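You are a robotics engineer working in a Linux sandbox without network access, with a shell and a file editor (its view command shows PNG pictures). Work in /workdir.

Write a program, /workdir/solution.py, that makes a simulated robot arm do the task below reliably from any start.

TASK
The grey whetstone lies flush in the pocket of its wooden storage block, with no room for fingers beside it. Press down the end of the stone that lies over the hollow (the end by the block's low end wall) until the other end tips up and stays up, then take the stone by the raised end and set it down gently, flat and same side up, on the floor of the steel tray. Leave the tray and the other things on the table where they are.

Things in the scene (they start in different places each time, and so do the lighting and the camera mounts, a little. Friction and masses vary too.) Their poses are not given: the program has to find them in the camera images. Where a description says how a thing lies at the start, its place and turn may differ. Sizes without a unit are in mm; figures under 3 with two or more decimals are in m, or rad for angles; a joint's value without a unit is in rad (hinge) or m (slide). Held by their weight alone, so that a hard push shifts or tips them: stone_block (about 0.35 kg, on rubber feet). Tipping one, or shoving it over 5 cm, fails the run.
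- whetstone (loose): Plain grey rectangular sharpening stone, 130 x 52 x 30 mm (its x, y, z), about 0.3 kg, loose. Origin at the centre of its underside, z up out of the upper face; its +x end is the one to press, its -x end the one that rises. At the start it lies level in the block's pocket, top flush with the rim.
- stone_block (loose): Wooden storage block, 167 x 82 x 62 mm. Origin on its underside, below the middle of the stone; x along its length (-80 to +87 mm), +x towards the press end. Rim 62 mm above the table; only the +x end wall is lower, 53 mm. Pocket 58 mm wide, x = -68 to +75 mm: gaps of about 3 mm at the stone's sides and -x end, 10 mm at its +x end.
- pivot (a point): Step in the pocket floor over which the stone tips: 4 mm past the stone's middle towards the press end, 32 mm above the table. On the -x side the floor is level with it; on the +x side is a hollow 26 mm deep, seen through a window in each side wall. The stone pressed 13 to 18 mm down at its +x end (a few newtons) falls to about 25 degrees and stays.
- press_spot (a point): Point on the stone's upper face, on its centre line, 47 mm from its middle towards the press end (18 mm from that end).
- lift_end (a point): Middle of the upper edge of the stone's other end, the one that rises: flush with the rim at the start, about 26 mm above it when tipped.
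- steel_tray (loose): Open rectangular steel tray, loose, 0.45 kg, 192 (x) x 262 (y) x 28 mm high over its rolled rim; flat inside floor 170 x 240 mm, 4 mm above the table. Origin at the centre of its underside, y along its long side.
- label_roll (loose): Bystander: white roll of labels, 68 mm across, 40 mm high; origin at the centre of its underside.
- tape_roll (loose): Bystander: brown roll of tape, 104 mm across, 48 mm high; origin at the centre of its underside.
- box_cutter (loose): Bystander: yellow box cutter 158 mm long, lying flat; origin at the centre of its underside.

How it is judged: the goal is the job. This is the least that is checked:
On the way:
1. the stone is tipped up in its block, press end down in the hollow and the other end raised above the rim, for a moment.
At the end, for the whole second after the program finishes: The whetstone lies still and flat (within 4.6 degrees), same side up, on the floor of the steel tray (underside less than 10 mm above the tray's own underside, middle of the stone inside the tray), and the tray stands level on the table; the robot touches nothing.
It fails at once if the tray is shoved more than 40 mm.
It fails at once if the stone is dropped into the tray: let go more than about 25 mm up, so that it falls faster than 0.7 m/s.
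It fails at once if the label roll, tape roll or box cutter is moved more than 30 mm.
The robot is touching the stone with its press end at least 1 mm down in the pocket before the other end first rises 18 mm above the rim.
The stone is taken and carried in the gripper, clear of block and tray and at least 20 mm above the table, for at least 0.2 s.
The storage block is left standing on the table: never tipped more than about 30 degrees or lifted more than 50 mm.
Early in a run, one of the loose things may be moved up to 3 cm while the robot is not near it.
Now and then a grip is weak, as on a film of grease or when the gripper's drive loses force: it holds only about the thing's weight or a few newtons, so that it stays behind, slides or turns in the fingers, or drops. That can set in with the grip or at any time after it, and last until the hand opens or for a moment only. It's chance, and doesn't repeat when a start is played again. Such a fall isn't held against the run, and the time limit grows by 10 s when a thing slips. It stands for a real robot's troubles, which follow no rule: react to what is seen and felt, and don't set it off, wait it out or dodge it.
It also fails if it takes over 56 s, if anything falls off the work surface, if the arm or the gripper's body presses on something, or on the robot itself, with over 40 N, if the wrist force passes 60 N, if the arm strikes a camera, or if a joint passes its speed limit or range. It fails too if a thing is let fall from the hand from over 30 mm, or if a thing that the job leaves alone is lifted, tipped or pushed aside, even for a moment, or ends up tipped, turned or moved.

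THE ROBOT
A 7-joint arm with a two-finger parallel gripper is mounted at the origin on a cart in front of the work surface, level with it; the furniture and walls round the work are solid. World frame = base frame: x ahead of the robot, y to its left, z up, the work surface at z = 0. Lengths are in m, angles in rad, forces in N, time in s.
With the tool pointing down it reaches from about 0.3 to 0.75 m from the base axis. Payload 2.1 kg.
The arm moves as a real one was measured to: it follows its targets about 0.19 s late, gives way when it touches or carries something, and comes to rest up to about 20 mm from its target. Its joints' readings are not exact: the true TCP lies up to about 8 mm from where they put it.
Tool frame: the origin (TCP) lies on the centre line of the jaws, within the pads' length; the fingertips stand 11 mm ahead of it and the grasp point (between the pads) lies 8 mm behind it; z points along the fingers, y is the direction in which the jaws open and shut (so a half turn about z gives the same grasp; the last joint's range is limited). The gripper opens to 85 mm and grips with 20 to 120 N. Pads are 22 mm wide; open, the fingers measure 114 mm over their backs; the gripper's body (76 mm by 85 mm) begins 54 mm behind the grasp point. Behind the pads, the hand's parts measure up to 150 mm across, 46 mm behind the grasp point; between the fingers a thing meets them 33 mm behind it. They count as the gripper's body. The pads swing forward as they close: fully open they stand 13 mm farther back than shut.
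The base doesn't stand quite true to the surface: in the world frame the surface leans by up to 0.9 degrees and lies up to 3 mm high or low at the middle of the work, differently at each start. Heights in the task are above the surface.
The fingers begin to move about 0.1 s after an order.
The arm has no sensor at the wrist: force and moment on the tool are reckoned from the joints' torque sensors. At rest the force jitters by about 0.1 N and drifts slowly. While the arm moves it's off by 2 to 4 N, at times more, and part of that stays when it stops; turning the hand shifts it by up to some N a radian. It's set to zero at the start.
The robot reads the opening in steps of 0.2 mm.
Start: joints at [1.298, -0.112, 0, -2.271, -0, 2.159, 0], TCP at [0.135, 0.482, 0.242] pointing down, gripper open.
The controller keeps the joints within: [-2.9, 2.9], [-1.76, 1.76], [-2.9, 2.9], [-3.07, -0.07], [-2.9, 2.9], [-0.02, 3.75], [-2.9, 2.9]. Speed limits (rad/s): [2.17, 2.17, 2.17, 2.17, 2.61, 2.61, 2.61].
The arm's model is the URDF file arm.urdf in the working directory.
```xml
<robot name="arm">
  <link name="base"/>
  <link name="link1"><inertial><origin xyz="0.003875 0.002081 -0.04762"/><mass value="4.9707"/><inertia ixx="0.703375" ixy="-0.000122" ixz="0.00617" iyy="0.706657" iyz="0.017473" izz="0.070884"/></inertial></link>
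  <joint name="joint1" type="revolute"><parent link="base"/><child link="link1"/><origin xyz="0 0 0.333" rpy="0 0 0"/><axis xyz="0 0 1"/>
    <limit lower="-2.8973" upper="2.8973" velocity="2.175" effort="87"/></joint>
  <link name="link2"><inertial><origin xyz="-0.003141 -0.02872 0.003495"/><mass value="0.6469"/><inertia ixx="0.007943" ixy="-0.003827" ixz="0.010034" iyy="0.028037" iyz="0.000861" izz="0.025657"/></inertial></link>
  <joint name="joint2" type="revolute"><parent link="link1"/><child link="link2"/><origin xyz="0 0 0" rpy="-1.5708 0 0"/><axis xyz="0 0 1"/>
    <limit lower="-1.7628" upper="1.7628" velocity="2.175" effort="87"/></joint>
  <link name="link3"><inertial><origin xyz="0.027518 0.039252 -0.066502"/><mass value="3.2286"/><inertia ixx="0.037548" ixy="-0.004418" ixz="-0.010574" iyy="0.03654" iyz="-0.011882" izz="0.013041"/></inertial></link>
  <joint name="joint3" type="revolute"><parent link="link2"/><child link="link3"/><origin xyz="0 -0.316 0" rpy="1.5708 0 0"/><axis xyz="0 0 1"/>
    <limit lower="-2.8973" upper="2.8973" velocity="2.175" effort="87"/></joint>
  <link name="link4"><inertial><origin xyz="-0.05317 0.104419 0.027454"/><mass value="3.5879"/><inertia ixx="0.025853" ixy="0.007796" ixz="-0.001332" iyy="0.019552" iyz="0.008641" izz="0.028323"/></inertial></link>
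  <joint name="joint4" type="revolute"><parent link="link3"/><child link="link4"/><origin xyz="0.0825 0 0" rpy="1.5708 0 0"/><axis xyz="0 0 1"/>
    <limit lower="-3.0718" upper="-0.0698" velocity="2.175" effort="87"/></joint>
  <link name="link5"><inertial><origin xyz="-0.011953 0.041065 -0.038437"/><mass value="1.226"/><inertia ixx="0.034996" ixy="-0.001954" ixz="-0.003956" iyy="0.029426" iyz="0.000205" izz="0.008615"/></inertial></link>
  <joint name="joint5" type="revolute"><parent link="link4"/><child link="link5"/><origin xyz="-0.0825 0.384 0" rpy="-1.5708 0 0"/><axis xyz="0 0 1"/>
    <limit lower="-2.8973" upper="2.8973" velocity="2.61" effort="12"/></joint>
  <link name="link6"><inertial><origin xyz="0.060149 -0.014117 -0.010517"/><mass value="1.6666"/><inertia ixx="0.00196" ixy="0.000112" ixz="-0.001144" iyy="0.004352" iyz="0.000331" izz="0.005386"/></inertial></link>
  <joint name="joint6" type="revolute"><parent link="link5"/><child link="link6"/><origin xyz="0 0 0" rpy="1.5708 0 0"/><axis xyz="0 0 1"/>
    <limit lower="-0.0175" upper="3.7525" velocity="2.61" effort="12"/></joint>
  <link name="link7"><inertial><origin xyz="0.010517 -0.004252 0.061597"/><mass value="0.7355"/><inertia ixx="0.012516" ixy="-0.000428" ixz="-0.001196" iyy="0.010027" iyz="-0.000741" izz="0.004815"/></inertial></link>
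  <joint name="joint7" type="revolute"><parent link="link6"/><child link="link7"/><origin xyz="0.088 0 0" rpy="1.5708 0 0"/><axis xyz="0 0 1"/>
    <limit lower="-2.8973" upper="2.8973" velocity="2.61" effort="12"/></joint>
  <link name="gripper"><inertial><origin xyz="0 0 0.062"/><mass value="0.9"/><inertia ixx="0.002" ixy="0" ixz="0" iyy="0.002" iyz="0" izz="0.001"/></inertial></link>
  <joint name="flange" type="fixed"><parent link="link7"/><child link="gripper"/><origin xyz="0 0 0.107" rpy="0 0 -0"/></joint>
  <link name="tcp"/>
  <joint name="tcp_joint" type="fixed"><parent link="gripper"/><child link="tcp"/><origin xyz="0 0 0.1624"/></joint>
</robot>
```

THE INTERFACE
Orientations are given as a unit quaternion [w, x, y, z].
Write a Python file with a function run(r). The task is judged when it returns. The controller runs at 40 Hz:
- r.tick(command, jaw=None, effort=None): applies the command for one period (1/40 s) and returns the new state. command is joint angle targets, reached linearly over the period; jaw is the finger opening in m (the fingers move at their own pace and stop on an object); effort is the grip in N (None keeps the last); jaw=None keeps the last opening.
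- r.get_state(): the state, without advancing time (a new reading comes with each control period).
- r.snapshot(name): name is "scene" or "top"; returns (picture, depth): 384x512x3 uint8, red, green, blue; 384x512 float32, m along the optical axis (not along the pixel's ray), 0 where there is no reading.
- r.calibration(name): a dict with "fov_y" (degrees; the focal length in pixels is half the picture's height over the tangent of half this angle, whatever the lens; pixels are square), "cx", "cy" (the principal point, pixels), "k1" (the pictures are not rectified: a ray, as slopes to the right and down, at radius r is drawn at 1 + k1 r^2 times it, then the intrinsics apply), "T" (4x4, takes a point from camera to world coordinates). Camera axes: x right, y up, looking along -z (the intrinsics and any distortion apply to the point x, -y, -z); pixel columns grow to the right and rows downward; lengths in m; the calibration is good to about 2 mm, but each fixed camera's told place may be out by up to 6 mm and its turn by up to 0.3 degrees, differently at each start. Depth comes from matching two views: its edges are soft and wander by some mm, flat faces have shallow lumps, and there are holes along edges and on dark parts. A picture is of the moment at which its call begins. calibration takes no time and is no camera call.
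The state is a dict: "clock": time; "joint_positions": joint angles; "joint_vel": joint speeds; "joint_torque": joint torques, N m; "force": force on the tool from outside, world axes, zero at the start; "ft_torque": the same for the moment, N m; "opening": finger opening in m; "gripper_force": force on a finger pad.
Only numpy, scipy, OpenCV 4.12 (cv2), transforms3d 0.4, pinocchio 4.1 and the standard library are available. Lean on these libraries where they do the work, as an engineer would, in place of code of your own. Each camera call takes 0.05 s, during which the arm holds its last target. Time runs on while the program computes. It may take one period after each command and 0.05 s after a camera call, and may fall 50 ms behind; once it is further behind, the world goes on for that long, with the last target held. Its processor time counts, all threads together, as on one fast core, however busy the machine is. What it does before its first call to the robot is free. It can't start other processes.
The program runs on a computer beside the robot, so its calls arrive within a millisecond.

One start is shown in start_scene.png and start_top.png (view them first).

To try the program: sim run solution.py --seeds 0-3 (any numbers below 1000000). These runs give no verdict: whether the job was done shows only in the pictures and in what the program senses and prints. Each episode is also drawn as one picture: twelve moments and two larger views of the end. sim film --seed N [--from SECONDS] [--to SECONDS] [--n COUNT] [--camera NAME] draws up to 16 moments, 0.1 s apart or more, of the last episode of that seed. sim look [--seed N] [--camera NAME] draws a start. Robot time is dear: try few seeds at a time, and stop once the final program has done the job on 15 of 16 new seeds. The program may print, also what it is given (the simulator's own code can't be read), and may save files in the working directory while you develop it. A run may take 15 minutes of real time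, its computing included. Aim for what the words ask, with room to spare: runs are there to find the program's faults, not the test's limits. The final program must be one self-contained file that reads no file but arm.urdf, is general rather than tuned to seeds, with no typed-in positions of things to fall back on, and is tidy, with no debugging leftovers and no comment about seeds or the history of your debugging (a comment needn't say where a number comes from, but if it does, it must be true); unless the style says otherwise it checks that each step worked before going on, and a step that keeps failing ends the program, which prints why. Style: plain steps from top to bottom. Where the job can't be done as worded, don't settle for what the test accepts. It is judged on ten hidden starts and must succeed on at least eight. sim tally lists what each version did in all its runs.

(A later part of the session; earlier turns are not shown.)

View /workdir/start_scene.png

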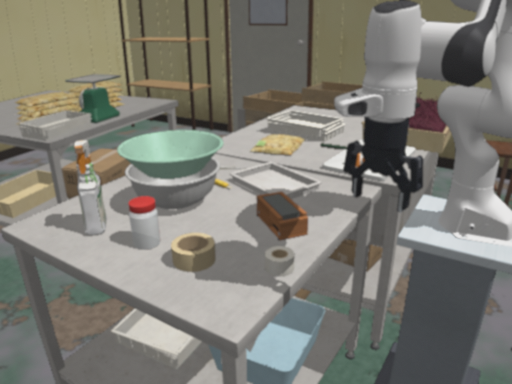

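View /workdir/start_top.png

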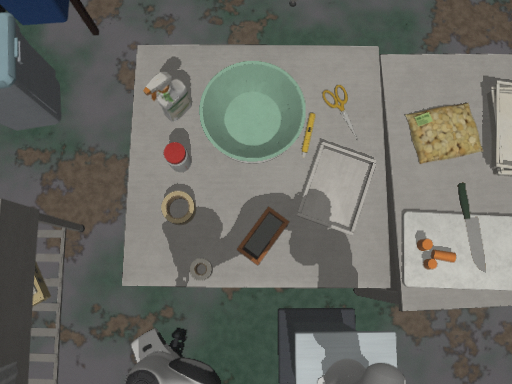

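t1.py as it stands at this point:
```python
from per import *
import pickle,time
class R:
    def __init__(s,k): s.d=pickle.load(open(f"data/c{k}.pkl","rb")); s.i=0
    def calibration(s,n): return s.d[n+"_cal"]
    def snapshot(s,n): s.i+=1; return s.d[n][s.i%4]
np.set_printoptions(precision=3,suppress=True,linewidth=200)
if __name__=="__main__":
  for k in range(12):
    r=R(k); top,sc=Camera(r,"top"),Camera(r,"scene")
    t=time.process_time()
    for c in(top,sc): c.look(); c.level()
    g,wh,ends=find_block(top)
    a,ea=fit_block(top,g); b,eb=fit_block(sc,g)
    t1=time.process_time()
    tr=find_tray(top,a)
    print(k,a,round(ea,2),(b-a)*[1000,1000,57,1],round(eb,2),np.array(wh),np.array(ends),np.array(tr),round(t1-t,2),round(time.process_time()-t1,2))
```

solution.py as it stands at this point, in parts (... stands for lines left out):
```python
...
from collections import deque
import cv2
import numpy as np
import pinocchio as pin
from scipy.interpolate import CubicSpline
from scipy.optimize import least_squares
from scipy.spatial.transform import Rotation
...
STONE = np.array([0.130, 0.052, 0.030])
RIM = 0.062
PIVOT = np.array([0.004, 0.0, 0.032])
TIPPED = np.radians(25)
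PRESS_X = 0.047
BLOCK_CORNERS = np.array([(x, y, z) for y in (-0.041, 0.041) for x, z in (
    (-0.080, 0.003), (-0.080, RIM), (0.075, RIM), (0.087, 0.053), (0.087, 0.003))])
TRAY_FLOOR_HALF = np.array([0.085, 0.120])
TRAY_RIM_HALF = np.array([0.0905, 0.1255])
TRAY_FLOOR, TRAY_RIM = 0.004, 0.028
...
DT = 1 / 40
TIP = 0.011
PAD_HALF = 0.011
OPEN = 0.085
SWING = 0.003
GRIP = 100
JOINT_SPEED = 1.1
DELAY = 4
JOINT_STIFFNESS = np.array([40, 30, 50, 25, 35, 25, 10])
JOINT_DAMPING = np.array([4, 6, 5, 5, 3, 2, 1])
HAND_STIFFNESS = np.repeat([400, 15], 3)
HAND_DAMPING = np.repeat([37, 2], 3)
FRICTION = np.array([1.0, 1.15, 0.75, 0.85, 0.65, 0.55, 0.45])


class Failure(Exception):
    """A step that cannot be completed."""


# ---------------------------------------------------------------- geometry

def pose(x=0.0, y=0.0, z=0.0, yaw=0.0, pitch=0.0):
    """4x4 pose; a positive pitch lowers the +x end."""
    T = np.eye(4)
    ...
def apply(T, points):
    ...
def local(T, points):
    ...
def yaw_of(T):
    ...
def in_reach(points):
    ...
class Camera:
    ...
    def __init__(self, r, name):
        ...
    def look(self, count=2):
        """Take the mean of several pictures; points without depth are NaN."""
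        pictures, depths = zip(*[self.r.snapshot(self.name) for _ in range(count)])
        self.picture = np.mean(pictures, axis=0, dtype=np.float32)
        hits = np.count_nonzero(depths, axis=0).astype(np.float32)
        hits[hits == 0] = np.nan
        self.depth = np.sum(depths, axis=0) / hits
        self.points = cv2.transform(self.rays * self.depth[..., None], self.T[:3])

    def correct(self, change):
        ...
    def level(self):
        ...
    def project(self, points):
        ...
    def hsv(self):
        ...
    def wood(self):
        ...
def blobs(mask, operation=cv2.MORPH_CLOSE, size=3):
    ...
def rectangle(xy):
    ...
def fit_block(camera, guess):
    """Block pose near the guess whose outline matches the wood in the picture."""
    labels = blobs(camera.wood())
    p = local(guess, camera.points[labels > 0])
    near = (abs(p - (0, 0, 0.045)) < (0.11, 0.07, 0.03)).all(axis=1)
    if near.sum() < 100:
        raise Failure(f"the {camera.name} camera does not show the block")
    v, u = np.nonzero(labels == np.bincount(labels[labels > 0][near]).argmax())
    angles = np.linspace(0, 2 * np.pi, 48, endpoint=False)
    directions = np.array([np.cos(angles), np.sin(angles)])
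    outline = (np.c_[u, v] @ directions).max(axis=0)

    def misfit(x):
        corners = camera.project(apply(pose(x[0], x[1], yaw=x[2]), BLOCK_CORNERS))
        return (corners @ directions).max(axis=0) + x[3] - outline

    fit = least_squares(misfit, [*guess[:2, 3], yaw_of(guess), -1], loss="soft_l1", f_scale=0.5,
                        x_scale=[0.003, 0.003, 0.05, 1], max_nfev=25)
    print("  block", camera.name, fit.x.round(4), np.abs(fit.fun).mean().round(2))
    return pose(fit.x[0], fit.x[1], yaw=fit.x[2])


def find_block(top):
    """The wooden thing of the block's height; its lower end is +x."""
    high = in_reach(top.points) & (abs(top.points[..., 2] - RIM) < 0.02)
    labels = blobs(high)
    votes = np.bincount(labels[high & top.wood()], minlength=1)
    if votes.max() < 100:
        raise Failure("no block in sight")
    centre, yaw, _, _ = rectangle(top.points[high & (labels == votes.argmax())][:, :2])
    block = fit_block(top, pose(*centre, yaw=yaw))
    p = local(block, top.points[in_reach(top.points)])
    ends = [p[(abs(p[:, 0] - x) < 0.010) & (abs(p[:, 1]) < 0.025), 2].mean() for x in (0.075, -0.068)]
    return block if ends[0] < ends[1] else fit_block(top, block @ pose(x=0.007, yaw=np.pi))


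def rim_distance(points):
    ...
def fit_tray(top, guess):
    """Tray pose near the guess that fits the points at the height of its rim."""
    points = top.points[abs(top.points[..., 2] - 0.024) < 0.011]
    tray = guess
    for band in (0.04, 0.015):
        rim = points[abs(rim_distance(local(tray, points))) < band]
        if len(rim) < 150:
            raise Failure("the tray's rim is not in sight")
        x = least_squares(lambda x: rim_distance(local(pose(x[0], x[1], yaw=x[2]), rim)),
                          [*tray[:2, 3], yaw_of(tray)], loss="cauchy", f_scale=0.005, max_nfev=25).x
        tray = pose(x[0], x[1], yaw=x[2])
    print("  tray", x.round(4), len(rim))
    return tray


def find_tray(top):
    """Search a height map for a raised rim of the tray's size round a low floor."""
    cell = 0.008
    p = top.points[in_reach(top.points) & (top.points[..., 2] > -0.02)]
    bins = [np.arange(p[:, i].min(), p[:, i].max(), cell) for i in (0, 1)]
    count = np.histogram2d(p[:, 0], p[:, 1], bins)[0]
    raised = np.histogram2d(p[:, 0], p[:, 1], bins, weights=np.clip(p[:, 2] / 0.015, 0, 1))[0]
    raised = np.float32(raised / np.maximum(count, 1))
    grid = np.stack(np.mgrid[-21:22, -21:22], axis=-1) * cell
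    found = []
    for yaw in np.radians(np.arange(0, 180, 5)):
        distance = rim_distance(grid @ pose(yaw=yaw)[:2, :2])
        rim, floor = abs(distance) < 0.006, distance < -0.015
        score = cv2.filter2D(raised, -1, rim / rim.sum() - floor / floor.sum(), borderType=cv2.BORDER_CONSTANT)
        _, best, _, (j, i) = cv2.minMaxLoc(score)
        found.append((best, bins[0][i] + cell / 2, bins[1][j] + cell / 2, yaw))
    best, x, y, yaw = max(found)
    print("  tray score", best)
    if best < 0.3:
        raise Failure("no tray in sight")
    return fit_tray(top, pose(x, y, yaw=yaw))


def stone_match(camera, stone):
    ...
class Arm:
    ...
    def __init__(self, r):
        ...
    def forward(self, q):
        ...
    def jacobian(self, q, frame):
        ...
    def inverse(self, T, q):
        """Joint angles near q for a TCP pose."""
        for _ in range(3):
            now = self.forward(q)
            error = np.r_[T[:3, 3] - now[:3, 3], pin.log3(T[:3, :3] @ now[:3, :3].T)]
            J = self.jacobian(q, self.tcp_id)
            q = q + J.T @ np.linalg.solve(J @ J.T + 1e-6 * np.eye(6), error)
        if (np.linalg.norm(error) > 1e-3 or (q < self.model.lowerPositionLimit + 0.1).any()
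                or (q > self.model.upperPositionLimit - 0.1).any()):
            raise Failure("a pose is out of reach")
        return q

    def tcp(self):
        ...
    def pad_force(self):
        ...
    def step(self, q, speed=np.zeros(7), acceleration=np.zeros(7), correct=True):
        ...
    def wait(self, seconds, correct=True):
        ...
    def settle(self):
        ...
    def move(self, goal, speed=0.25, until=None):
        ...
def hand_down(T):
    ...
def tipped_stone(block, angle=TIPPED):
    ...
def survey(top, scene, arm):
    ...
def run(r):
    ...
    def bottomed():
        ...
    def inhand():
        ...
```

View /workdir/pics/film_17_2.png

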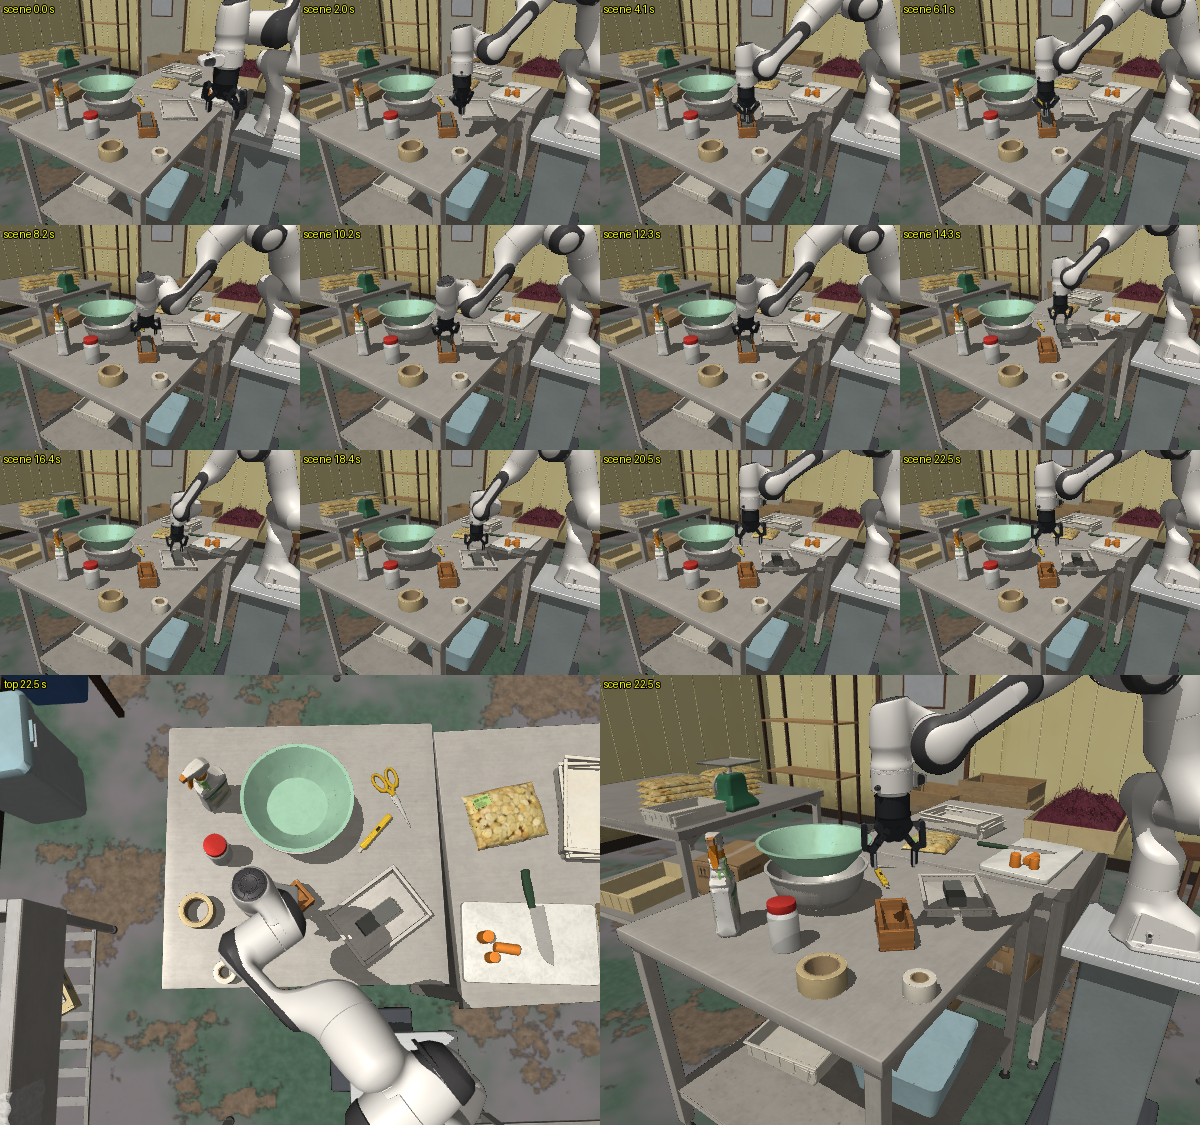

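```bash
cd /workdir; cat > solution.py <<'E'
"""Tip the whetstone up in its block, take it by the raised end and lay it in the steel tray.

Poses are 4x4 matrices in the table frame: world x and y as the cameras see them, z above the table.
The cameras find the things; touch then corrects the offset between the cameras and the hand.
"""
from collections import deque

import cv2
import numpy as np
import pinocchio as pin
from scipy.interpolate import CubicSpline
from scipy.optimize import least_squares
from scipy.spatial.transform import Rotation

# The things, each in its own frame
STONE = np.array([0.130, 0.052, 0.030])
STONE_CORNERS = (np.array(list(np.ndindex(2, 2, 2))) - (0.5, 0.5, 0)) * STONE
STONE_WEIGHT = 3.0
RIM = 0.062
PIVOT = np.array([0.004, 0.0, 0.032])
TIPPED = np.radians(25)
BLOCK_CORNERS = np.array([(x, y, z) for y in (-0.041, 0.041) for x, z in (
    (-0.080, 0.003), (-0.080, RIM), (0.075, RIM), (0.087, 0.053), (0.087, 0.003))])
TRAY_FLOOR_HALF = np.array([0.085, 0.120])
TRAY_RIM_HALF = np.array([0.0905, 0.1255])      # to the middle of the rolled rim
TRAY_FLOOR, TRAY_RIM = 0.004, 0.028

# The hand
TIP = 0.011             # fingertips ahead of the TCP, when shut
TIP_ON_STONE = 0.008    # the same when open by the stone's width
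PAD_HALF = 0.011
OPEN = 0.085
LIGHT, FIRM = 20, 100   # grip, N

# The arm, modelled as a delayed spring and damper with dry friction
DT = 1 / 40
DELAY = 4               # periods
JOINT_STIFFNESS = np.array([40, 30, 50, 25, 35, 25, 10])
JOINT_DAMPING = np.array([4, 6, 5, 5, 3, 2, 1])
HAND_STIFFNESS = np.repeat([400, 15], 3)
HAND_DAMPING = np.repeat([37, 2], 3)
FRICTION = np.array([1.0, 1.15, 0.75, 0.85, 0.65, 0.55, 0.45])
JOINT_SPEED = 1.1

# The plan
PRESS_X = 0.044         # where the fingertips land; they cross the press spot as the stone turns
CARRY_HEIGHT = RIM + 0.018
TRIES = 4


class Failure(Exception):
    """A step that cannot be completed."""


# ---------------------------------------------------------------- geometry

def pose(x=0.0, y=0.0, z=0.0, yaw=0.0, pitch=0.0, roll=0.0):
    """A positive pitch lowers the +x end."""
    T = np.eye(4)
    T[:3, :3] = Rotation.from_euler("ZYX", [yaw, pitch, roll]).as_matrix()
    T[:3, 3] = x, y, z
    return T


def apply(T, points):
    return np.asarray(points) @ T[:3, :3].T + T[:3, 3]


def local(T, points):
    return (np.asarray(points) - T[:3, 3]) @ T[:3, :3]


def yaw_of(T):
    return np.arctan2(T[1, 0], T[0, 0])


def pitch_of(T):
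    return -np.arcsin(T[2, 0])


def wrap(angle):
    return (angle + np.pi) % (2 * np.pi) - np.pi


def turned_about(T, point, pitch):
    """T pitched about a point given in its own frame."""
    return T @ pose(*point, pitch=pitch) @ pose(*-np.asarray(point))


def hand_down(T):
    """The hand pointing down T's z with its jaws along T's y, the way round that suits the last joint."""
    outward = T[:2, 0] @ T[:2, 3] > 0
    return np.diag([1, -1, -1, 1] if outward else [-1, 1, -1, 1])


def in_reach(points):
    radius = np.hypot(points[..., 0], points[..., 1])
    return (points[..., 0] > 0.2) & (radius > 0.25) & (radius < 0.85)


def rim_distance(tray, points):
    """Distance outwards from the middle of the tray's rim."""
    return (abs(local(tray, points)[..., :2]) - TRAY_RIM_HALF).max(axis=-1)


def obstacle_height(block, tray, points):
    """Height of the block, tray or table under some points, with a margin round block and rim."""
    on_block = (abs(local(block, points)[..., :2] - (0.0035, 0)) < (0.089, 0.046)).all(axis=-1)
    on_rim = abs(rim_distance(tray, points)) < 0.010
    return np.select([on_block, on_rim], [RIM, TRAY_RIM], TRAY_FLOOR)


def stone_in_block(block, pitch):
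    return turned_about(block @ pose(z=PIVOT[2]), (PIVOT[0], 0, 0), pitch)


# ---------------------------------------------------------------- vision

class Camera:
    """A fixed camera, with its latest picture and the point that each pixel shows."""

    def __init__(self, r, name):
        self.r, self.name = r, name
        cal = r.calibration(name)
        f = 192 / np.tan(np.radians(cal["fov_y"]) / 2)
        self.K = np.array([[f, 0, cal["cx"]], [0, f, cal["cy"]], [0, 0, 1]])
        self.distortion = np.array([cal["k1"], 0, 0, 0])
        self.T = np.array(cal["T"]) @ np.diag([1, -1, -1, 1])
        pixels = np.mgrid[:512, :384].T.reshape(-1, 1, 2).astype(float)
        slopes = cv2.undistortPoints(pixels, self.K, self.distortion).reshape(384, 512, 2)
        self.rays = np.dstack([slopes, np.ones((384, 512))]).astype(np.float32)

    def look(self, count=2):
        """Take the mean of several pictures; points without depth are NaN."""
        pictures, depths = zip(*[self.r.snapshot(self.name) for _ in range(count)])
        self.picture = np.mean(pictures, axis=0, dtype=np.float32)
        hits = np.count_nonzero(depths, axis=0).astype(np.float32)
        hits[hits == 0] = np.nan
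        self.depth = np.sum(depths, axis=0) / hits
        self.points = cv2.transform(self.rays * self.depth[..., None], self.T[:3])

    def correct(self, change):
        self.T = change @ self.T
        self.points = cv2.transform(self.points, change[:3])

    def level(self):
        """Make the table this camera's z = 0 and its white. Returns the table as z = plane . (x, y, 1)."""
        points, colours = self.points[::2, ::2], self.picture[::2, ::2]
        near = in_reach(points) & (abs(points[..., 2]) < 0.03) & (points[..., 1] > -0.1)
        points, colours = points[near], colours[near]
        A = np.c_[points[:, :2], np.ones(len(points))]
        flat = np.ones(len(points), bool)
        for tolerance in (0.015, 0.010, 0.007, 0.006, 0.006):
            plane = np.linalg.lstsq(A[flat], points[flat, 2], rcond=None)[0]
            flat = abs(A @ plane - points[:, 2]) < tolerance
        self.white = np.median(colours[flat], axis=0)
        shear = np.eye(4)
        shear[2, [0, 1, 3]] = -plane
        self.correct(shear)
        return plane

    def project(self, points):
        points = apply(np.linalg.inv(self.T), points)
        return cv2.projectPoints(points, np.zeros(3), np.zeros(3), self.K, self.distortion)[0][:, 0]

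    def hsv(self):
        return cv2.split(cv2.cvtColor(self.picture / self.white, cv2.COLOR_RGB2HSV))

    def wood(self):
        hue, saturation, _ = self.hsv()
        return (hue > 8) & (hue < 34) & (saturation > 0.27)


def morph(mask, operation, size=3):
    return cv2.morphologyEx(mask.astype(np.uint8), operation, np.ones((size, size)))


def rectangle(points):
    """Centre, direction of the long side, length and width of the box round some points, from above."""
    centre, (a, b), angle = cv2.minAreaRect(np.ascontiguousarray(points[:, :2], np.float32))
    return centre, np.radians(angle) + (np.pi / 2 if b > a else 0), max(a, b), min(a, b)


def fit_block(camera, guess):
    """The block pose near the guess whose outline matches the wood in the picture."""
    _, labels = cv2.connectedComponents(morph(camera.wood(), cv2.MORPH_CLOSE))
    near = (abs(local(guess, camera.points[labels > 0]) - (0, 0, 0.045)) < (0.11, 0.07, 0.03)).all(axis=1)
    if near.sum() < 100:
        raise Failure(f"the {camera.name} camera does not show the block")
    v, u = np.nonzero(labels == np.bincount(labels[labels > 0][near]).argmax())
    angles = np.linspace(0, 2 * np.pi, 48, endpoint=False)
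    directions = np.array([np.cos(angles), np.sin(angles)])
    outline = (np.c_[u, v] @ directions).max(axis=0)

    def misfit(unknowns):
        x, y, yaw, blur = unknowns
        corners = camera.project(apply(pose(x, y, yaw=yaw), BLOCK_CORNERS))
        return (corners @ directions).max(axis=0) - blur - outline

    x, y, yaw, _ = least_squares(misfit, [*guess[:2, 3], yaw_of(guess), 1], loss="soft_l1", f_scale=0.5,
                                 x_scale=[0.003, 0.003, 0.05, 1], max_nfev=25).x
    return pose(x, y, yaw=yaw)


def find_block(top):
    """The wooden thing of the block's height; its lower end is +x."""
    high = in_reach(top.points) & (abs(top.points[..., 2] - RIM) < 0.02)
    _, labels = cv2.connectedComponents(morph(high, cv2.MORPH_CLOSE))
    votes = np.bincount(labels[high & top.wood()], minlength=1)
    if votes.max() < 100:
        raise Failure("no block in sight")
    centre, yaw, _, _ = rectangle(top.points[high & (labels == votes.argmax())])
    block = fit_block(top, pose(*centre, yaw=yaw))
    p = local(block, top.points[in_reach(top.points)])
    ends = [p[(abs(p[:, 0] - x) < 0.010) & (abs(p[:, 1]) < 0.025), 2].mean() for x in (0.075, -0.068)]
    return block if ends[0] < ends[1] else fit_block(top, block @ pose(x=0.007, yaw=np.pi))


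def fit_tray(top, tray):
    """The tray pose near the given one that fits the points at the height of its rim."""
    points = top.points[abs(top.points[..., 2] - 0.024) < 0.011]
    for band in (0.04, 0.015):
        rim = points[abs(rim_distance(tray, points)) < band]
        if len(rim) < 150:
            raise Failure("the tray's rim is not in sight")
        x, y, yaw = least_squares(lambda p: rim_distance(pose(p[0], p[1], yaw=p[2]), rim),
                                  [*tray[:2, 3], yaw_of(tray)], loss="cauchy", f_scale=0.005, max_nfev=25).x
        tray = pose(x, y, yaw=yaw)
    return tray


def find_tray(top):
    """Search a height map for a raised rim of the tray's size round a low floor."""
    cell = 0.008
    p = top.points[in_reach(top.points) & (top.points[..., 2] > -0.02)]
    bins = [np.arange(p[:, i].min(), p[:, i].max(), cell) for i in (0, 1)]
    count = np.histogram2d(p[:, 0], p[:, 1], bins)[0]
    raised = np.histogram2d(p[:, 0], p[:, 1], bins, weights=np.clip(p[:, 2] / 0.015, 0, 1))[0]
    raised = np.float32(raised / np.maximum(count, 1))
    grid = np.stack(np.mgrid[-21:22, -21:22, :1], axis=-1)[:, :, 0] * cell
    found = []
    for yaw in np.radians(np.arange(0, 180, 5)):
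        distance = rim_distance(pose(yaw=yaw), grid)
        rim, floor = abs(distance) < 0.006, distance < -0.015
        score = cv2.filter2D(raised, -1, rim / rim.sum() - floor / floor.sum(), borderType=cv2.BORDER_CONSTANT)
        _, best, _, (j, i) = cv2.minMaxLoc(score)
        found.append((best, bins[0][i] + cell / 2, bins[1][j] + cell / 2, yaw))
    best, x, y, yaw = max(found)
    if best < 0.3:
        raise Failure("no tray in sight")
    return fit_tray(top, pose(x, y, yaw=yaw))


def find_stone(top):
    """The raised grey face of the stone's size, wherever it lies; its lower end is +x."""
    _, saturation, value = top.hsv()
    height = top.points[..., 2]
    grey = (saturation < 0.22) & (value > 0.2) & (value < 0.88)
    raised = in_reach(top.points) & (height > 0.017) & (height < 0.13)
    count, labels = cv2.connectedComponents(morph(grey & morph(raised, cv2.MORPH_CLOSE), cv2.MORPH_OPEN, 5))
    found = []
    for label in range(1, count):
        face = labels == label
        inner = top.points[(morph(face, cv2.MORPH_ERODE, 5) > 0) & raised]
        if len(inner) < 60:
            continue
        centre, yaw, length, width = rectangle(top.points[face & raised])
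        p = local(pose(*centre, yaw=yaw), inner)
        along, across, z = np.linalg.lstsq(np.c_[p[:, :2], np.ones(len(p))], p[:, 2], rcond=None)[0]
        size = np.array([length * np.hypot(1, along), width * np.hypot(1, across)])
        roll = np.arctan(across) if abs(across) > 0.15 else 0.0
        stone = pose(*centre, z, yaw, -np.arctan(along), roll) @ pose(z=-STONE[2])
        found.append((abs(size / STONE[:2] - 1).max(), stone @ pose(yaw=np.pi * (along > 0))))
    misfit, stone = min(found, key=lambda f: f[0], default=(np.inf, None))
    if misfit > 0.25:
        raise Failure("the stone is not in sight, or does not lie on a broad face")
    return stone


def stone_match(camera, stone):
    """How well the depth picture bears out a stone pose: 1 if all is seen there, -1 if seen through."""
    u, v, w, h = cv2.boundingRect(np.float32(camera.project(apply(stone, STONE_CORNERS))))
    window = np.s_[max(v, 0):v + h, max(u, 0):u + w]
    to_stone = np.linalg.inv(stone) @ camera.T
    rays = camera.rays[window] @ to_stone[:3, :3].T
    faces = (STONE_CORNERS[[0, -1], None, None] - to_stone[:3, 3]) / rays
    enter, leave = faces.min(axis=0).max(axis=-1), faces.max(axis=0).min(axis=-1)
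    beyond = (camera.depth[window] - enter)[enter < leave]
    return np.mean(abs(beyond) < 0.012) - np.mean(beyond > 0.02)


# ---------------------------------------------------------------- arm

class Arm:
    """Smooth, guarded moves of the TCP in the table frame."""

    def __init__(self, r):
        self.r = r
        self.model = pin.buildModelFromUrdf("arm.urdf")
        self.data = self.model.createData()
        self.tcp_id, self.flange_id = self.model.getFrameId("tcp"), self.model.getFrameId("gripper")
        self.state = r.get_state()
        self.home = np.array(self.state["joint_positions"])
        self.targets = deque([self.home] * DELAY, maxlen=DELAY)
        self.forces = deque([self.state["force"]], maxlen=4)
        self.integral = np.zeros(7)
        self.jaw, self.effort, self.load = OPEN, LIGHT, 0.0
        self.to_base = np.eye(4)

    def forward(self, q):
        pin.framesForwardKinematics(self.model, self.data, np.array(q))
        return np.linalg.inv(self.to_base) @ self.data.oMf[self.tcp_id].homogeneous

    def jacobian(self, q, frame):
        return pin.computeFrameJacobian(self.model, self.data, q, frame, pin.LOCAL_WORLD_ALIGNED)

    def line(self, q, goal):
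        """Joint angles along the straight line from q's pose to the goal."""
        start, knots = self.forward(q), [q]
        shift, turn = goal[:3, 3] - start[:3, 3], pin.log3(goal[:3, :3] @ start[:3, :3].T)
        for share in np.linspace(0, 1, 17)[1:]:
            place, rotation = start[:3, 3] + share * shift, pin.exp3(share * turn) @ start[:3, :3]
            for _ in range(4):
                now, J = self.forward(q), self.jacobian(q, self.tcp_id)
                error = np.r_[place - now[:3, 3], pin.log3(rotation @ now[:3, :3].T)]
                q = q + J.T @ np.linalg.solve(J @ J.T + 1e-6 * np.eye(6), error)
            room = np.minimum(q - self.model.lowerPositionLimit, self.model.upperPositionLimit - q)
            if np.linalg.norm(error) > 1e-3 or room.min() < 0.1:
                raise Failure("a pose is out of reach")
            knots.append(q)
        return knots

    def tcp(self):
        return self.forward(self.state["joint_positions"])

    def force(self):
        return np.mean(self.forces, axis=0)

    def pad_force(self):
        return self.state["gripper_force"]

    def opening(self):
        return self.state["opening"]

    def touching(self):
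        return self.pad_force() > 0.05

    def holding(self):
        return abs(self.opening() - STONE[1]) < 0.006

    def correct(self, offset):
        """The hand was felt to be this far from where it was thought to be."""
        self.to_base = self.to_base @ pose(*-offset)

    def step(self, q, speed=np.zeros(7), acceleration=np.zeros(7), feedback=True):
        """One period. The command leads q by what it takes to overcome damping, inertia and friction."""
        error = (self.targets[0] - self.state["joint_positions"]) * feedback
        self.targets.append(q)
        J = self.jacobian(q, self.flange_id)
        stiffness = np.diag(JOINT_STIFFNESS) + J.T * HAND_STIFFNESS @ J
        damping = np.diag(JOINT_DAMPING) + J.T * HAND_DAMPING @ J
        self.integral = np.clip(self.integral + 1.8 * DT * stiffness @ error, -1.5 * FRICTION, 1.5 * FRICTION)
        torque = (damping @ speed + pin.crba(self.model, self.data, q) @ acceleration + self.load * J[2]
                  + 0.8 * FRICTION * np.tanh(speed / 0.01 + error / 0.003) + self.integral)
        self.state = self.r.tick(q + np.linalg.solve(stiffness, torque) + 0.4 * error, self.jaw, self.effort)
        self.forces.append(self.state["force"])

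    def rest(self, seconds):
        """Hold a steady command, so that the arm is still and gives way to what it touches."""
        for _ in range(round(seconds / DT)):
            self.step(self.targets[-1], feedback=False)

    def settle(self):
        for i in range(30):
            self.step(self.targets[-1])
            if i >= DELAY and np.linalg.norm((self.tcp() - self.forward(self.targets[-1]))[:3, 3]) < 0.0012:
                break

    def set_jaw(self, jaw, effort, seconds):
        self.jaw, self.effort = jaw, effort
        self.rest(seconds)

    def follow(self, knots, speed, until=None):
        """Follow a joint path; if `until()` comes to hold on the way, stop there and return True."""
        shares = np.linspace(0, 1, len(knots))
        path = CubicSpline(shares, knots)
        length = np.linalg.norm((self.forward(knots[-1]) - self.forward(knots[0]))[:3, 3])
        swing = abs(path(shares, 1)).max()
        cruise = max(length / speed, swing / JOINT_SPEED, 0.3)
        ramp = min(cruise, 0.2 + 1.6 * max(length, 0.2 * swing) / cruise)
        rate = np.convolve(np.ones(round(cruise / DT)), np.hanning(round(ramp / DT) + 2))
        joints = path(np.cumsum(rate) / rate.sum())
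        speeds = np.gradient(joints, DT, axis=0)
        force = self.force()
        for point in zip(joints, speeds, np.gradient(speeds, DT, axis=0)):
            self.step(*point)
            if np.linalg.norm(self.force() - force) > 25:
                raise Failure("the arm ran into something")
            if until and until():
                self.targets.extend([np.array(self.state["joint_positions"])] * DELAY)
                return True
        return False

    def move(self, goal, speed, until=None):
        """Move in a straight line."""
        return self.follow(self.line(self.targets[-1], goal), speed, until)

    def swing_to(self, goal):
        """Swing round the base to a pose clear of the things, in a posture close to the starting one."""
        facing = np.r_[np.arctan2(goal[1, 3], goal[0, 3]), self.home[1:]]
        self.follow([self.targets[-1], self.line(facing, goal)[-1]], 0.4)

    def go_home(self):
        self.follow([self.targets[-1], self.home], 0.45)


# ---------------------------------------------------------------- the steps

def survey(top, scene, arm):
    """Find table, block and tray, and make the two cameras agree on where the block is."""
    top.look()
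    scene.look()
    arm.to_base[2, [0, 1, 3]] = (top.level() + scene.level()) / 2
    block = find_block(top)
    half = (fit_block(scene, block) - block)[:3, 3] / 2
    top.correct(pose(*half))
    scene.correct(pose(*-half))
    return pose(*half) @ block, find_tray(top)


def hover_over_block(arm, scene, block):
    """Bring the shut fingers over the press end and follow the block if it has been moved."""
    arm.jaw = 0.0
    down = hand_down(block)
    arm.swing_to(block @ pose(PRESS_X, 0, RIM + 0.07) @ down)
    for _ in range(TRIES):
        scene.look()
        seen = fit_block(scene, block)
        if np.linalg.norm((seen - block)[:3, 3]) < 0.004 and abs(wrap(yaw_of(seen) - yaw_of(block))) < 0.06:
            return block, down
        print("The block has moved.")
        block = seen
        arm.move(block @ pose(PRESS_X, 0, RIM + 0.07) @ down, 0.1)
    raise Failure("the block does not stay in one place")


def press(arm, block, above):
    """Press from a pose above the stone until the stone bottoms out. Returns where it was first and last felt."""
    arm.move(above, 0.1, arm.touching)
    arm.settle()
    if not arm.move(pose(z=-0.035) @ above, 0.02, arm.touching):
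        raise Failure("the fingers did not find the stone")
    first = arm.tcp()[:3, 3]
    touch = pose(*first - above[:3, 3]) @ above
    # The upper face moves towards the end wall as it tips; fingertips that did not go with it would jam it.
    for way in ((0.008, 0, -0.010), (0.008, 0, -0.026)):
        if arm.move(pose(*block[:3, :3] @ way) @ touch, 0.02, lambda: arm.pad_force() > 2):
            break
    return local(block, first), local(block, arm.tcp()[:3, 3])


def tip_stone(arm, scene, block):
    """Press the stone until it stays tipped. Returns the poses of block and stone."""
    block, down = hover_over_block(arm, scene, block)
    tipped, level = stone_in_block(block, TIPPED), stone_in_block(block, 0)
    for x, y in ((0, 0), (0.006, 0.008), (0.006, -0.008), (-0.008, 0)):
        first, last = press(arm, block, block @ pose(PRESS_X + x, y, RIM + TIP + 0.018) @ down)
        arm.move(pose(z=0.065) @ arm.tcp(), 0.12)
        scene.look()
        print("DBG press", first.round(4), last.round(4), stone_match(scene, tipped).round(2), stone_match(scene, level).round(2))
        if stone_match(scene, tipped) > stone_match(scene, level):
            # The first touch tells the hand's height, the depth of the last its place along the slope.
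            edge = PIVOT[0] + (first[2] - last[2] + STONE[2] * (1 / np.cos(TIPPED) - 1)) / np.tan(TIPPED)
            print("DBG dx", round(edge + PAD_HALF - last[0], 4))
            along = 0 * np.clip(edge + PAD_HALF - last[0], -0.010, 0.010)
            arm.correct(block[:3, :3] @ (along, 0, RIM + TIP - first[2]))
            return block, tipped
        print("The stone did not tip; pressing again.")
    raise Failure("the stone does not tip")


def plan_grip(stone, block, tray):
    """Place along the stone, as near its middle as the fingers have room, and depth of the grip."""
    tips = np.array([(x, side * y, STONE[2]) for x in (-PAD_HALF, 0, PAD_HALF)
                     for side in (-1, 1) for y in (0.026, 0.036, 0.046, 0.057)])
    places = -np.linspace(0, 0.051, 18)
    depths = []
    for x in places:
        points = apply(stone, tips + (x, 0, 0))
        room = (points[:, 2] - obstacle_height(block, tray, points)).min() - 0.003
        depths.append(min(room / stone[2, 2], 0.018))
    best = np.argmax(np.minimum(depths, 0.014))
    if depths[best] < 0.006:
        raise Failure("there is no room for the fingers beside the stone")
    return places[best], depths[best]


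def reach_round(arm, goal, above):
    """Lower the open fingers to either side of the stone, trying to the sides if one lands on something."""
    for side in (0, 0.009, -0.009):
        arm.move(above @ pose(y=side), 0.15)
        blocked = arm.move(goal @ pose(y=side), 0.06, arm.touching)
        if not blocked or np.linalg.norm(local(goal @ pose(y=side), arm.tcp()[:3, 3])) < 0.004:
            arm.correct(-side * goal[:3, 1])
            arm.settle()
            return
        print("A finger landed on something; reaching again.")
        arm.move(above @ pose(y=side), 0.1)
    raise Failure("the fingers do not get round the stone")


def centre_fingers(arm, goal):
    """Close gently until a finger touches, then shift the hand so that both will touch together."""
    arm.rest(0.2)
    before = arm.force()
    while arm.jaw > STONE[1] - 0.005 and not arm.touching():
        arm.set_jaw(arm.jaw - 0.001, LIGHT, DT)
    gap = arm.opening() - STONE[1]
    print("DBG gap", round(gap, 4))
    if arm.touching() and gap > 0.005:
        arm.rest(0.2)
        push = (arm.force() - before) @ goal[:3, 1]
        print("DBG push", round(push, 2), round(arm.pad_force(), 2), arm.opening())
        if abs(push) > 0.3:
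            arm.jaw = STONE[1] + gap
            arm.correct(-np.sign(push) * gap / 2 * goal[:3, 1])
            arm.move(goal, 0.05)
            arm.settle()


def grip_stone(arm, stone, grip):
    """Grip the stone and feel that the grip is firm. Returns False if the stone is not between the fingers."""
    arm.jaw, arm.effort = OPEN, LIGHT
    reach_round(arm, stone @ grip, stone @ pose(z=0.045) @ grip)
    centre_fingers(arm, stone @ grip)
    for _ in range(TRIES):
        arm.set_jaw(0.0, LIGHT, 0.35)
        arm.set_jaw(0.0, FIRM, 0.25)
        print("DBG grip", arm.opening(), round(arm.pad_force(), 2), local(stone @ grip, arm.tcp()[:3, 3]).round(4))
        if not arm.holding():
            return False
        if arm.pad_force() > 0.6 * FIRM:
            arm.load = STONE_WEIGHT
            return True
        print("The grip is weak; gripping again.")
        arm.set_jaw(0.075, LIGHT, 0.45)
    raise Failure("the grip stays weak")


def see_held_stone(arm, scene, grip):
    """The pose of the stone in the hand, and the angle by which it has drooped about the pads."""
    scene.look()
    firm = arm.tcp() @ np.linalg.inv(grip)
    pads = apply(grip, (0, 0, 0.001))
    droops = np.radians([0, 8, 16, 24, 32, 40, 50, 60, 70, 80])
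    stones = [turned_about(firm, pads, droop) for droop in droops]
    matches = [stone_match(scene, stone) for stone in stones]
    best = np.argmax(matches)
    print("DBG held", np.round(matches, 2), arm.opening(), round(arm.pad_force(), 2))
    return stones[best], droops[best]


def carry(arm, scene, grip, goal, speed):
    """Move the held stone, and stop to look if it stirs. Returns False if it is lost or hangs too low to go on."""
    for _ in range(TRIES):
        opening, squeeze = arm.opening(), arm.pad_force()
        stirred = arm.move(goal @ grip, speed,
                           lambda: abs(arm.opening() - opening) > 0.0005 or abs(arm.pad_force() - squeeze) > 1.5)
        if stirred:
            print("The grip changed on the way.")
            arm.rest(0.3)
        if not arm.holding():
            return False
        stone, _ = see_held_stone(arm, scene, grip)
        if apply(stone, STONE_CORNERS)[:, 2].min() < TRAY_RIM + 0.008:
            return False
        if not stirred:
            return True
    return False


def tray_target(tray, stone, grip):
    """The stone over the middle of the tray and along it, by the least turn that the last joint allows."""
    options = [pose(*tray[:2, 3], CARRY_HEIGHT, yaw_of(tray) + side * np.pi / 2) for side in (1, -1)]
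    outward = np.arctan2(tray[1, 3], tray[0, 3])
    options = [T for T in options if abs(wrap(yaw_of(T @ grip) - outward)) < 2.2]
    return min(options, key=lambda T: abs(wrap(yaw_of(T) - yaw_of(stone))))


def lay_down(arm, scene, grip, block, tray):
    """Lower the held stone until it is felt to rest on what is under it."""
    stone, droop = see_held_stone(arm, scene, grip)
    weighed = arm.force()[2]

    def supported(force=STONE_WEIGHT + 1.5):
        return arm.force()[2] - weighed > force or not arm.holding()

    def lower(by, speed):
        return arm.move(pose(z=-by) @ arm.tcp(), speed, supported)

    corners = apply(stone, STONE_CORNERS)
    gap = (corners[:, 2] - obstacle_height(block, tray, corners)).min()
    if gap > 0.02:
        lower(gap - 0.016, 0.1)
        arm.rest(0.15)
    if gap > 0:
        lower(min(gap, 0.02) + 0.015, 0.02)
    if droop > 0.2:
        # Its far end is down: loosen the grip to a hinge and bring the hand round that end.
        arm.set_jaw(0.0, LIGHT, 0.2)
        hand, reach = arm.tcp(), grip[:3, 3] - (STONE[0] / 2, 0, 0)
        for pitch in np.linspace(pitch_of(stone), 0, 4)[1:]:
            shift = apply(pose(yaw=yaw_of(stone), pitch=pitch), reach) - stone[:3, :3] @ reach
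            if arm.move(pose(*shift) @ hand, 0.05, lambda: supported(9)):
                break
    if not supported() and not lower(arm.tcp()[2, 3] - TIP, 0.02):
        print("The stone's support was not felt; letting go with the fingertips at the surface.")
    print("DBG laid", (arm.tcp() @ np.linalg.inv(grip))[:3, 3].round(4), round(arm.force()[2] - weighed, 1))


def let_go(arm):
    """Open the fingers and draw them back, then clear the cameras' view."""
    arm.load = 0.0
    arm.rest(0.1)
    arm.set_jaw(0.075, LIGHT, 0.45)
    back = arm.tcp() @ pose(z=-0.04)
    arm.move(pose(z=max(0.13 - back[2, 3], 0.02)) @ back, 0.15)
    arm.go_home()


def lies_in_tray(stone, tray):
    corners = local(tray, apply(stone, STONE_CORNERS))
    return ((abs(corners[:, :2]) < TRAY_FLOOR_HALF + 0.004).all() and stone[2, 2] > np.cos(0.12)
            and abs(stone[2, 3] - TRAY_FLOOR) < 0.008)


def lies_in_pocket(stone, block):
    return (abs(local(block, stone[:3, 3]) - (0, 0, PIVOT[2])) < 0.012).all() and pitch_of(stone) < 0.15


def do_job(r):
    top, scene, arm = Camera(r, "top"), Camera(r, "scene"), Arm(r)
    block, tray = survey(top, scene, arm)
    block, stone = tip_stone(arm, scene, block)

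    for attempt in range(TRIES):
        # Take the stone, by its raised end while it is in the block, and level it as it comes out.
        x, depth = plan_grip(stone, block, tray)
        grip = pose(x, 0, STONE[2] - depth + TIP_ON_STONE) @ hand_down(stone)
        print("DBG plan", x, round(depth, 4))
        if np.allclose(arm.targets[-1], arm.home):
            arm.jaw = OPEN
            arm.swing_to(pose(z=0.04) @ stone @ pose(z=0.045) @ grip)
        if grip_stone(arm, stone, grip):
            clear = pose(*stone[:2, 3], max(CARRY_HEIGHT, stone[2, 3] + 0.02), yaw_of(stone))
            clear = clear @ pose(x=-0.03 * np.sin(pitch_of(stone)))

            # Carry it to where the tray is now, and lay it down.
            if carry(arm, scene, grip, clear, 0.05):
                top.look()
                tray = fit_tray(top, tray)
                carry(arm, scene, grip, tray_target(tray, clear, grip), 0.2)
            if arm.holding():
                lay_down(arm, scene, grip, block, tray)
        let_go(arm)

        # See where it lies.
        top.look(4)
        stone, tray, block = find_stone(top), fit_tray(top, tray), fit_block(top, block)
        print("DBG seen", local(tray, stone[:3, 3]).round(4), local(block, stone[:3, 3]).round(4), np.degrees([pitch_of(stone), np.arccos(stone[2, 2])]).round(1))
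        if lies_in_tray(stone, tray):
            print("The stone lies flat in the tray.")
            return
        print("The stone is not flat in the tray; taking it again.")
        if lies_in_pocket(stone, block):
            block, stone = tip_stone(arm, scene, block)
    raise Failure(f"the stone is not in the tray after {TRIES} tries")


def run(r):
    try:
        do_job(r)
    except Failure as reason:
        print(f"Stopped: {reason}.")
E
cat > t2.py <<'E'
from t1 import R
import solution as s, numpy as np, pickle
for k in range(12):
    r=R(k); r.get_state=lambda:r.d["state"]
    top,sc,arm=s.Camera(r,"top"),s.Camera(r,"scene"),s.Arm(r)
    b,t=s.survey(top,sc,arm); top.look(4); st=s.find_stone(top)
    h,sa,v=top.hsv(); u=top.project(s.apply(b,[[0,0,.062]]))[0].astype(int)
    print(k,s.local(b,st[:3,3]),np.degrees([s.wrap(2*(s.yaw_of(st)-s.yaw_of(b)))/2,s.pitch_of(st),np.arccos(st[2,2])]),s.lies_in_pocket(st,b),t[:2,3],sa[u[1],u[0]],v[u[1],u[0]],s.plan_grip(s.stone_in_block(b,s.TIPPED),b,t))
E
python3 t2.py
```

```text
0 [0.002 0.001 0.03 ] [0.309 0.702 0.702] True [0.464 0.045] 0.037119422 0.6759531 (np.float64(-0.051), np.float64(0.01410606563305771))
1 [-0.001 -0.001  0.03 ] [-1.594  0.486  0.486] True [0.57  0.043] 0.03067509 0.74351585 (np.float64(-0.051), np.float64(0.01410606563305771))
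2 [0.001 0.001 0.033] [-0.331  0.355  0.355] True [0.496 0.059] 0.041920196 0.653481 (np.float64(-0.051), np.float64(0.01410606563305771))
3 [0.001 0.    0.032] [-0.123  1.735  1.735] True [0.547 0.094] 0.050132208 0.6537162 (np.float64(-0.051), np.float64(0.01410606563305771))
4 [-0.    -0.001  0.03 ] [-0.258  0.388  0.388] True [ 0.564 -0.035] 0.00429153 0.67994505 (np.float64(-0.051), np.float64(0.01410606563305771))
5 [-0.003  0.001  0.032] [-0.054  2.764  2.764] True [ 0.514 -0.008] 0.043316975 0.7083333 (np.float64(-0.051), np.float64(0.01410606563305771))
6 [ 0.001 -0.001  0.028] [0.292 4.346 4.346] True [0.518 0.015] 0.024390217 0.75 (np.float64(-0.051), np.float64(0.01410606563305771))
7 [-0.     0.     0.031] [0.26  0.331 0.331] True [ 0.461 -0.011] 0.04871632 0.6970684 (np.float64(-0.051), np.float64(0.014106065633057696))
8 [-0.002 -0.001  0.03 ] [-0.332  1.153  1.153] True [0.458 0.015] 0.053926494 0.73655915 (np.float64(-0.051), np.float64(0.014106065633057696))
9 [ 0.001 -0.001  0.03 ] [1.639 3.436 3.436] True [ 0.539 -0.011] 0.031262714 0.7202898 (np.float64(-0.051), np.float64(0.01410606563305771))
10 [-0.001  0.     0.031] [0.086 1.92  1.92 ] True [ 0.441 -0.046] 0.038986832 0.6279864 (np.float64(-0.051), np.float64(0.01410606563305771))
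11 [-0.001  0.001  0.031] [-0.015  0.262  0.262] True [0.485 0.055] 0.033069152 0.71067417 (np.float64(-0.051), np.float64(0.01410606563305771))
```

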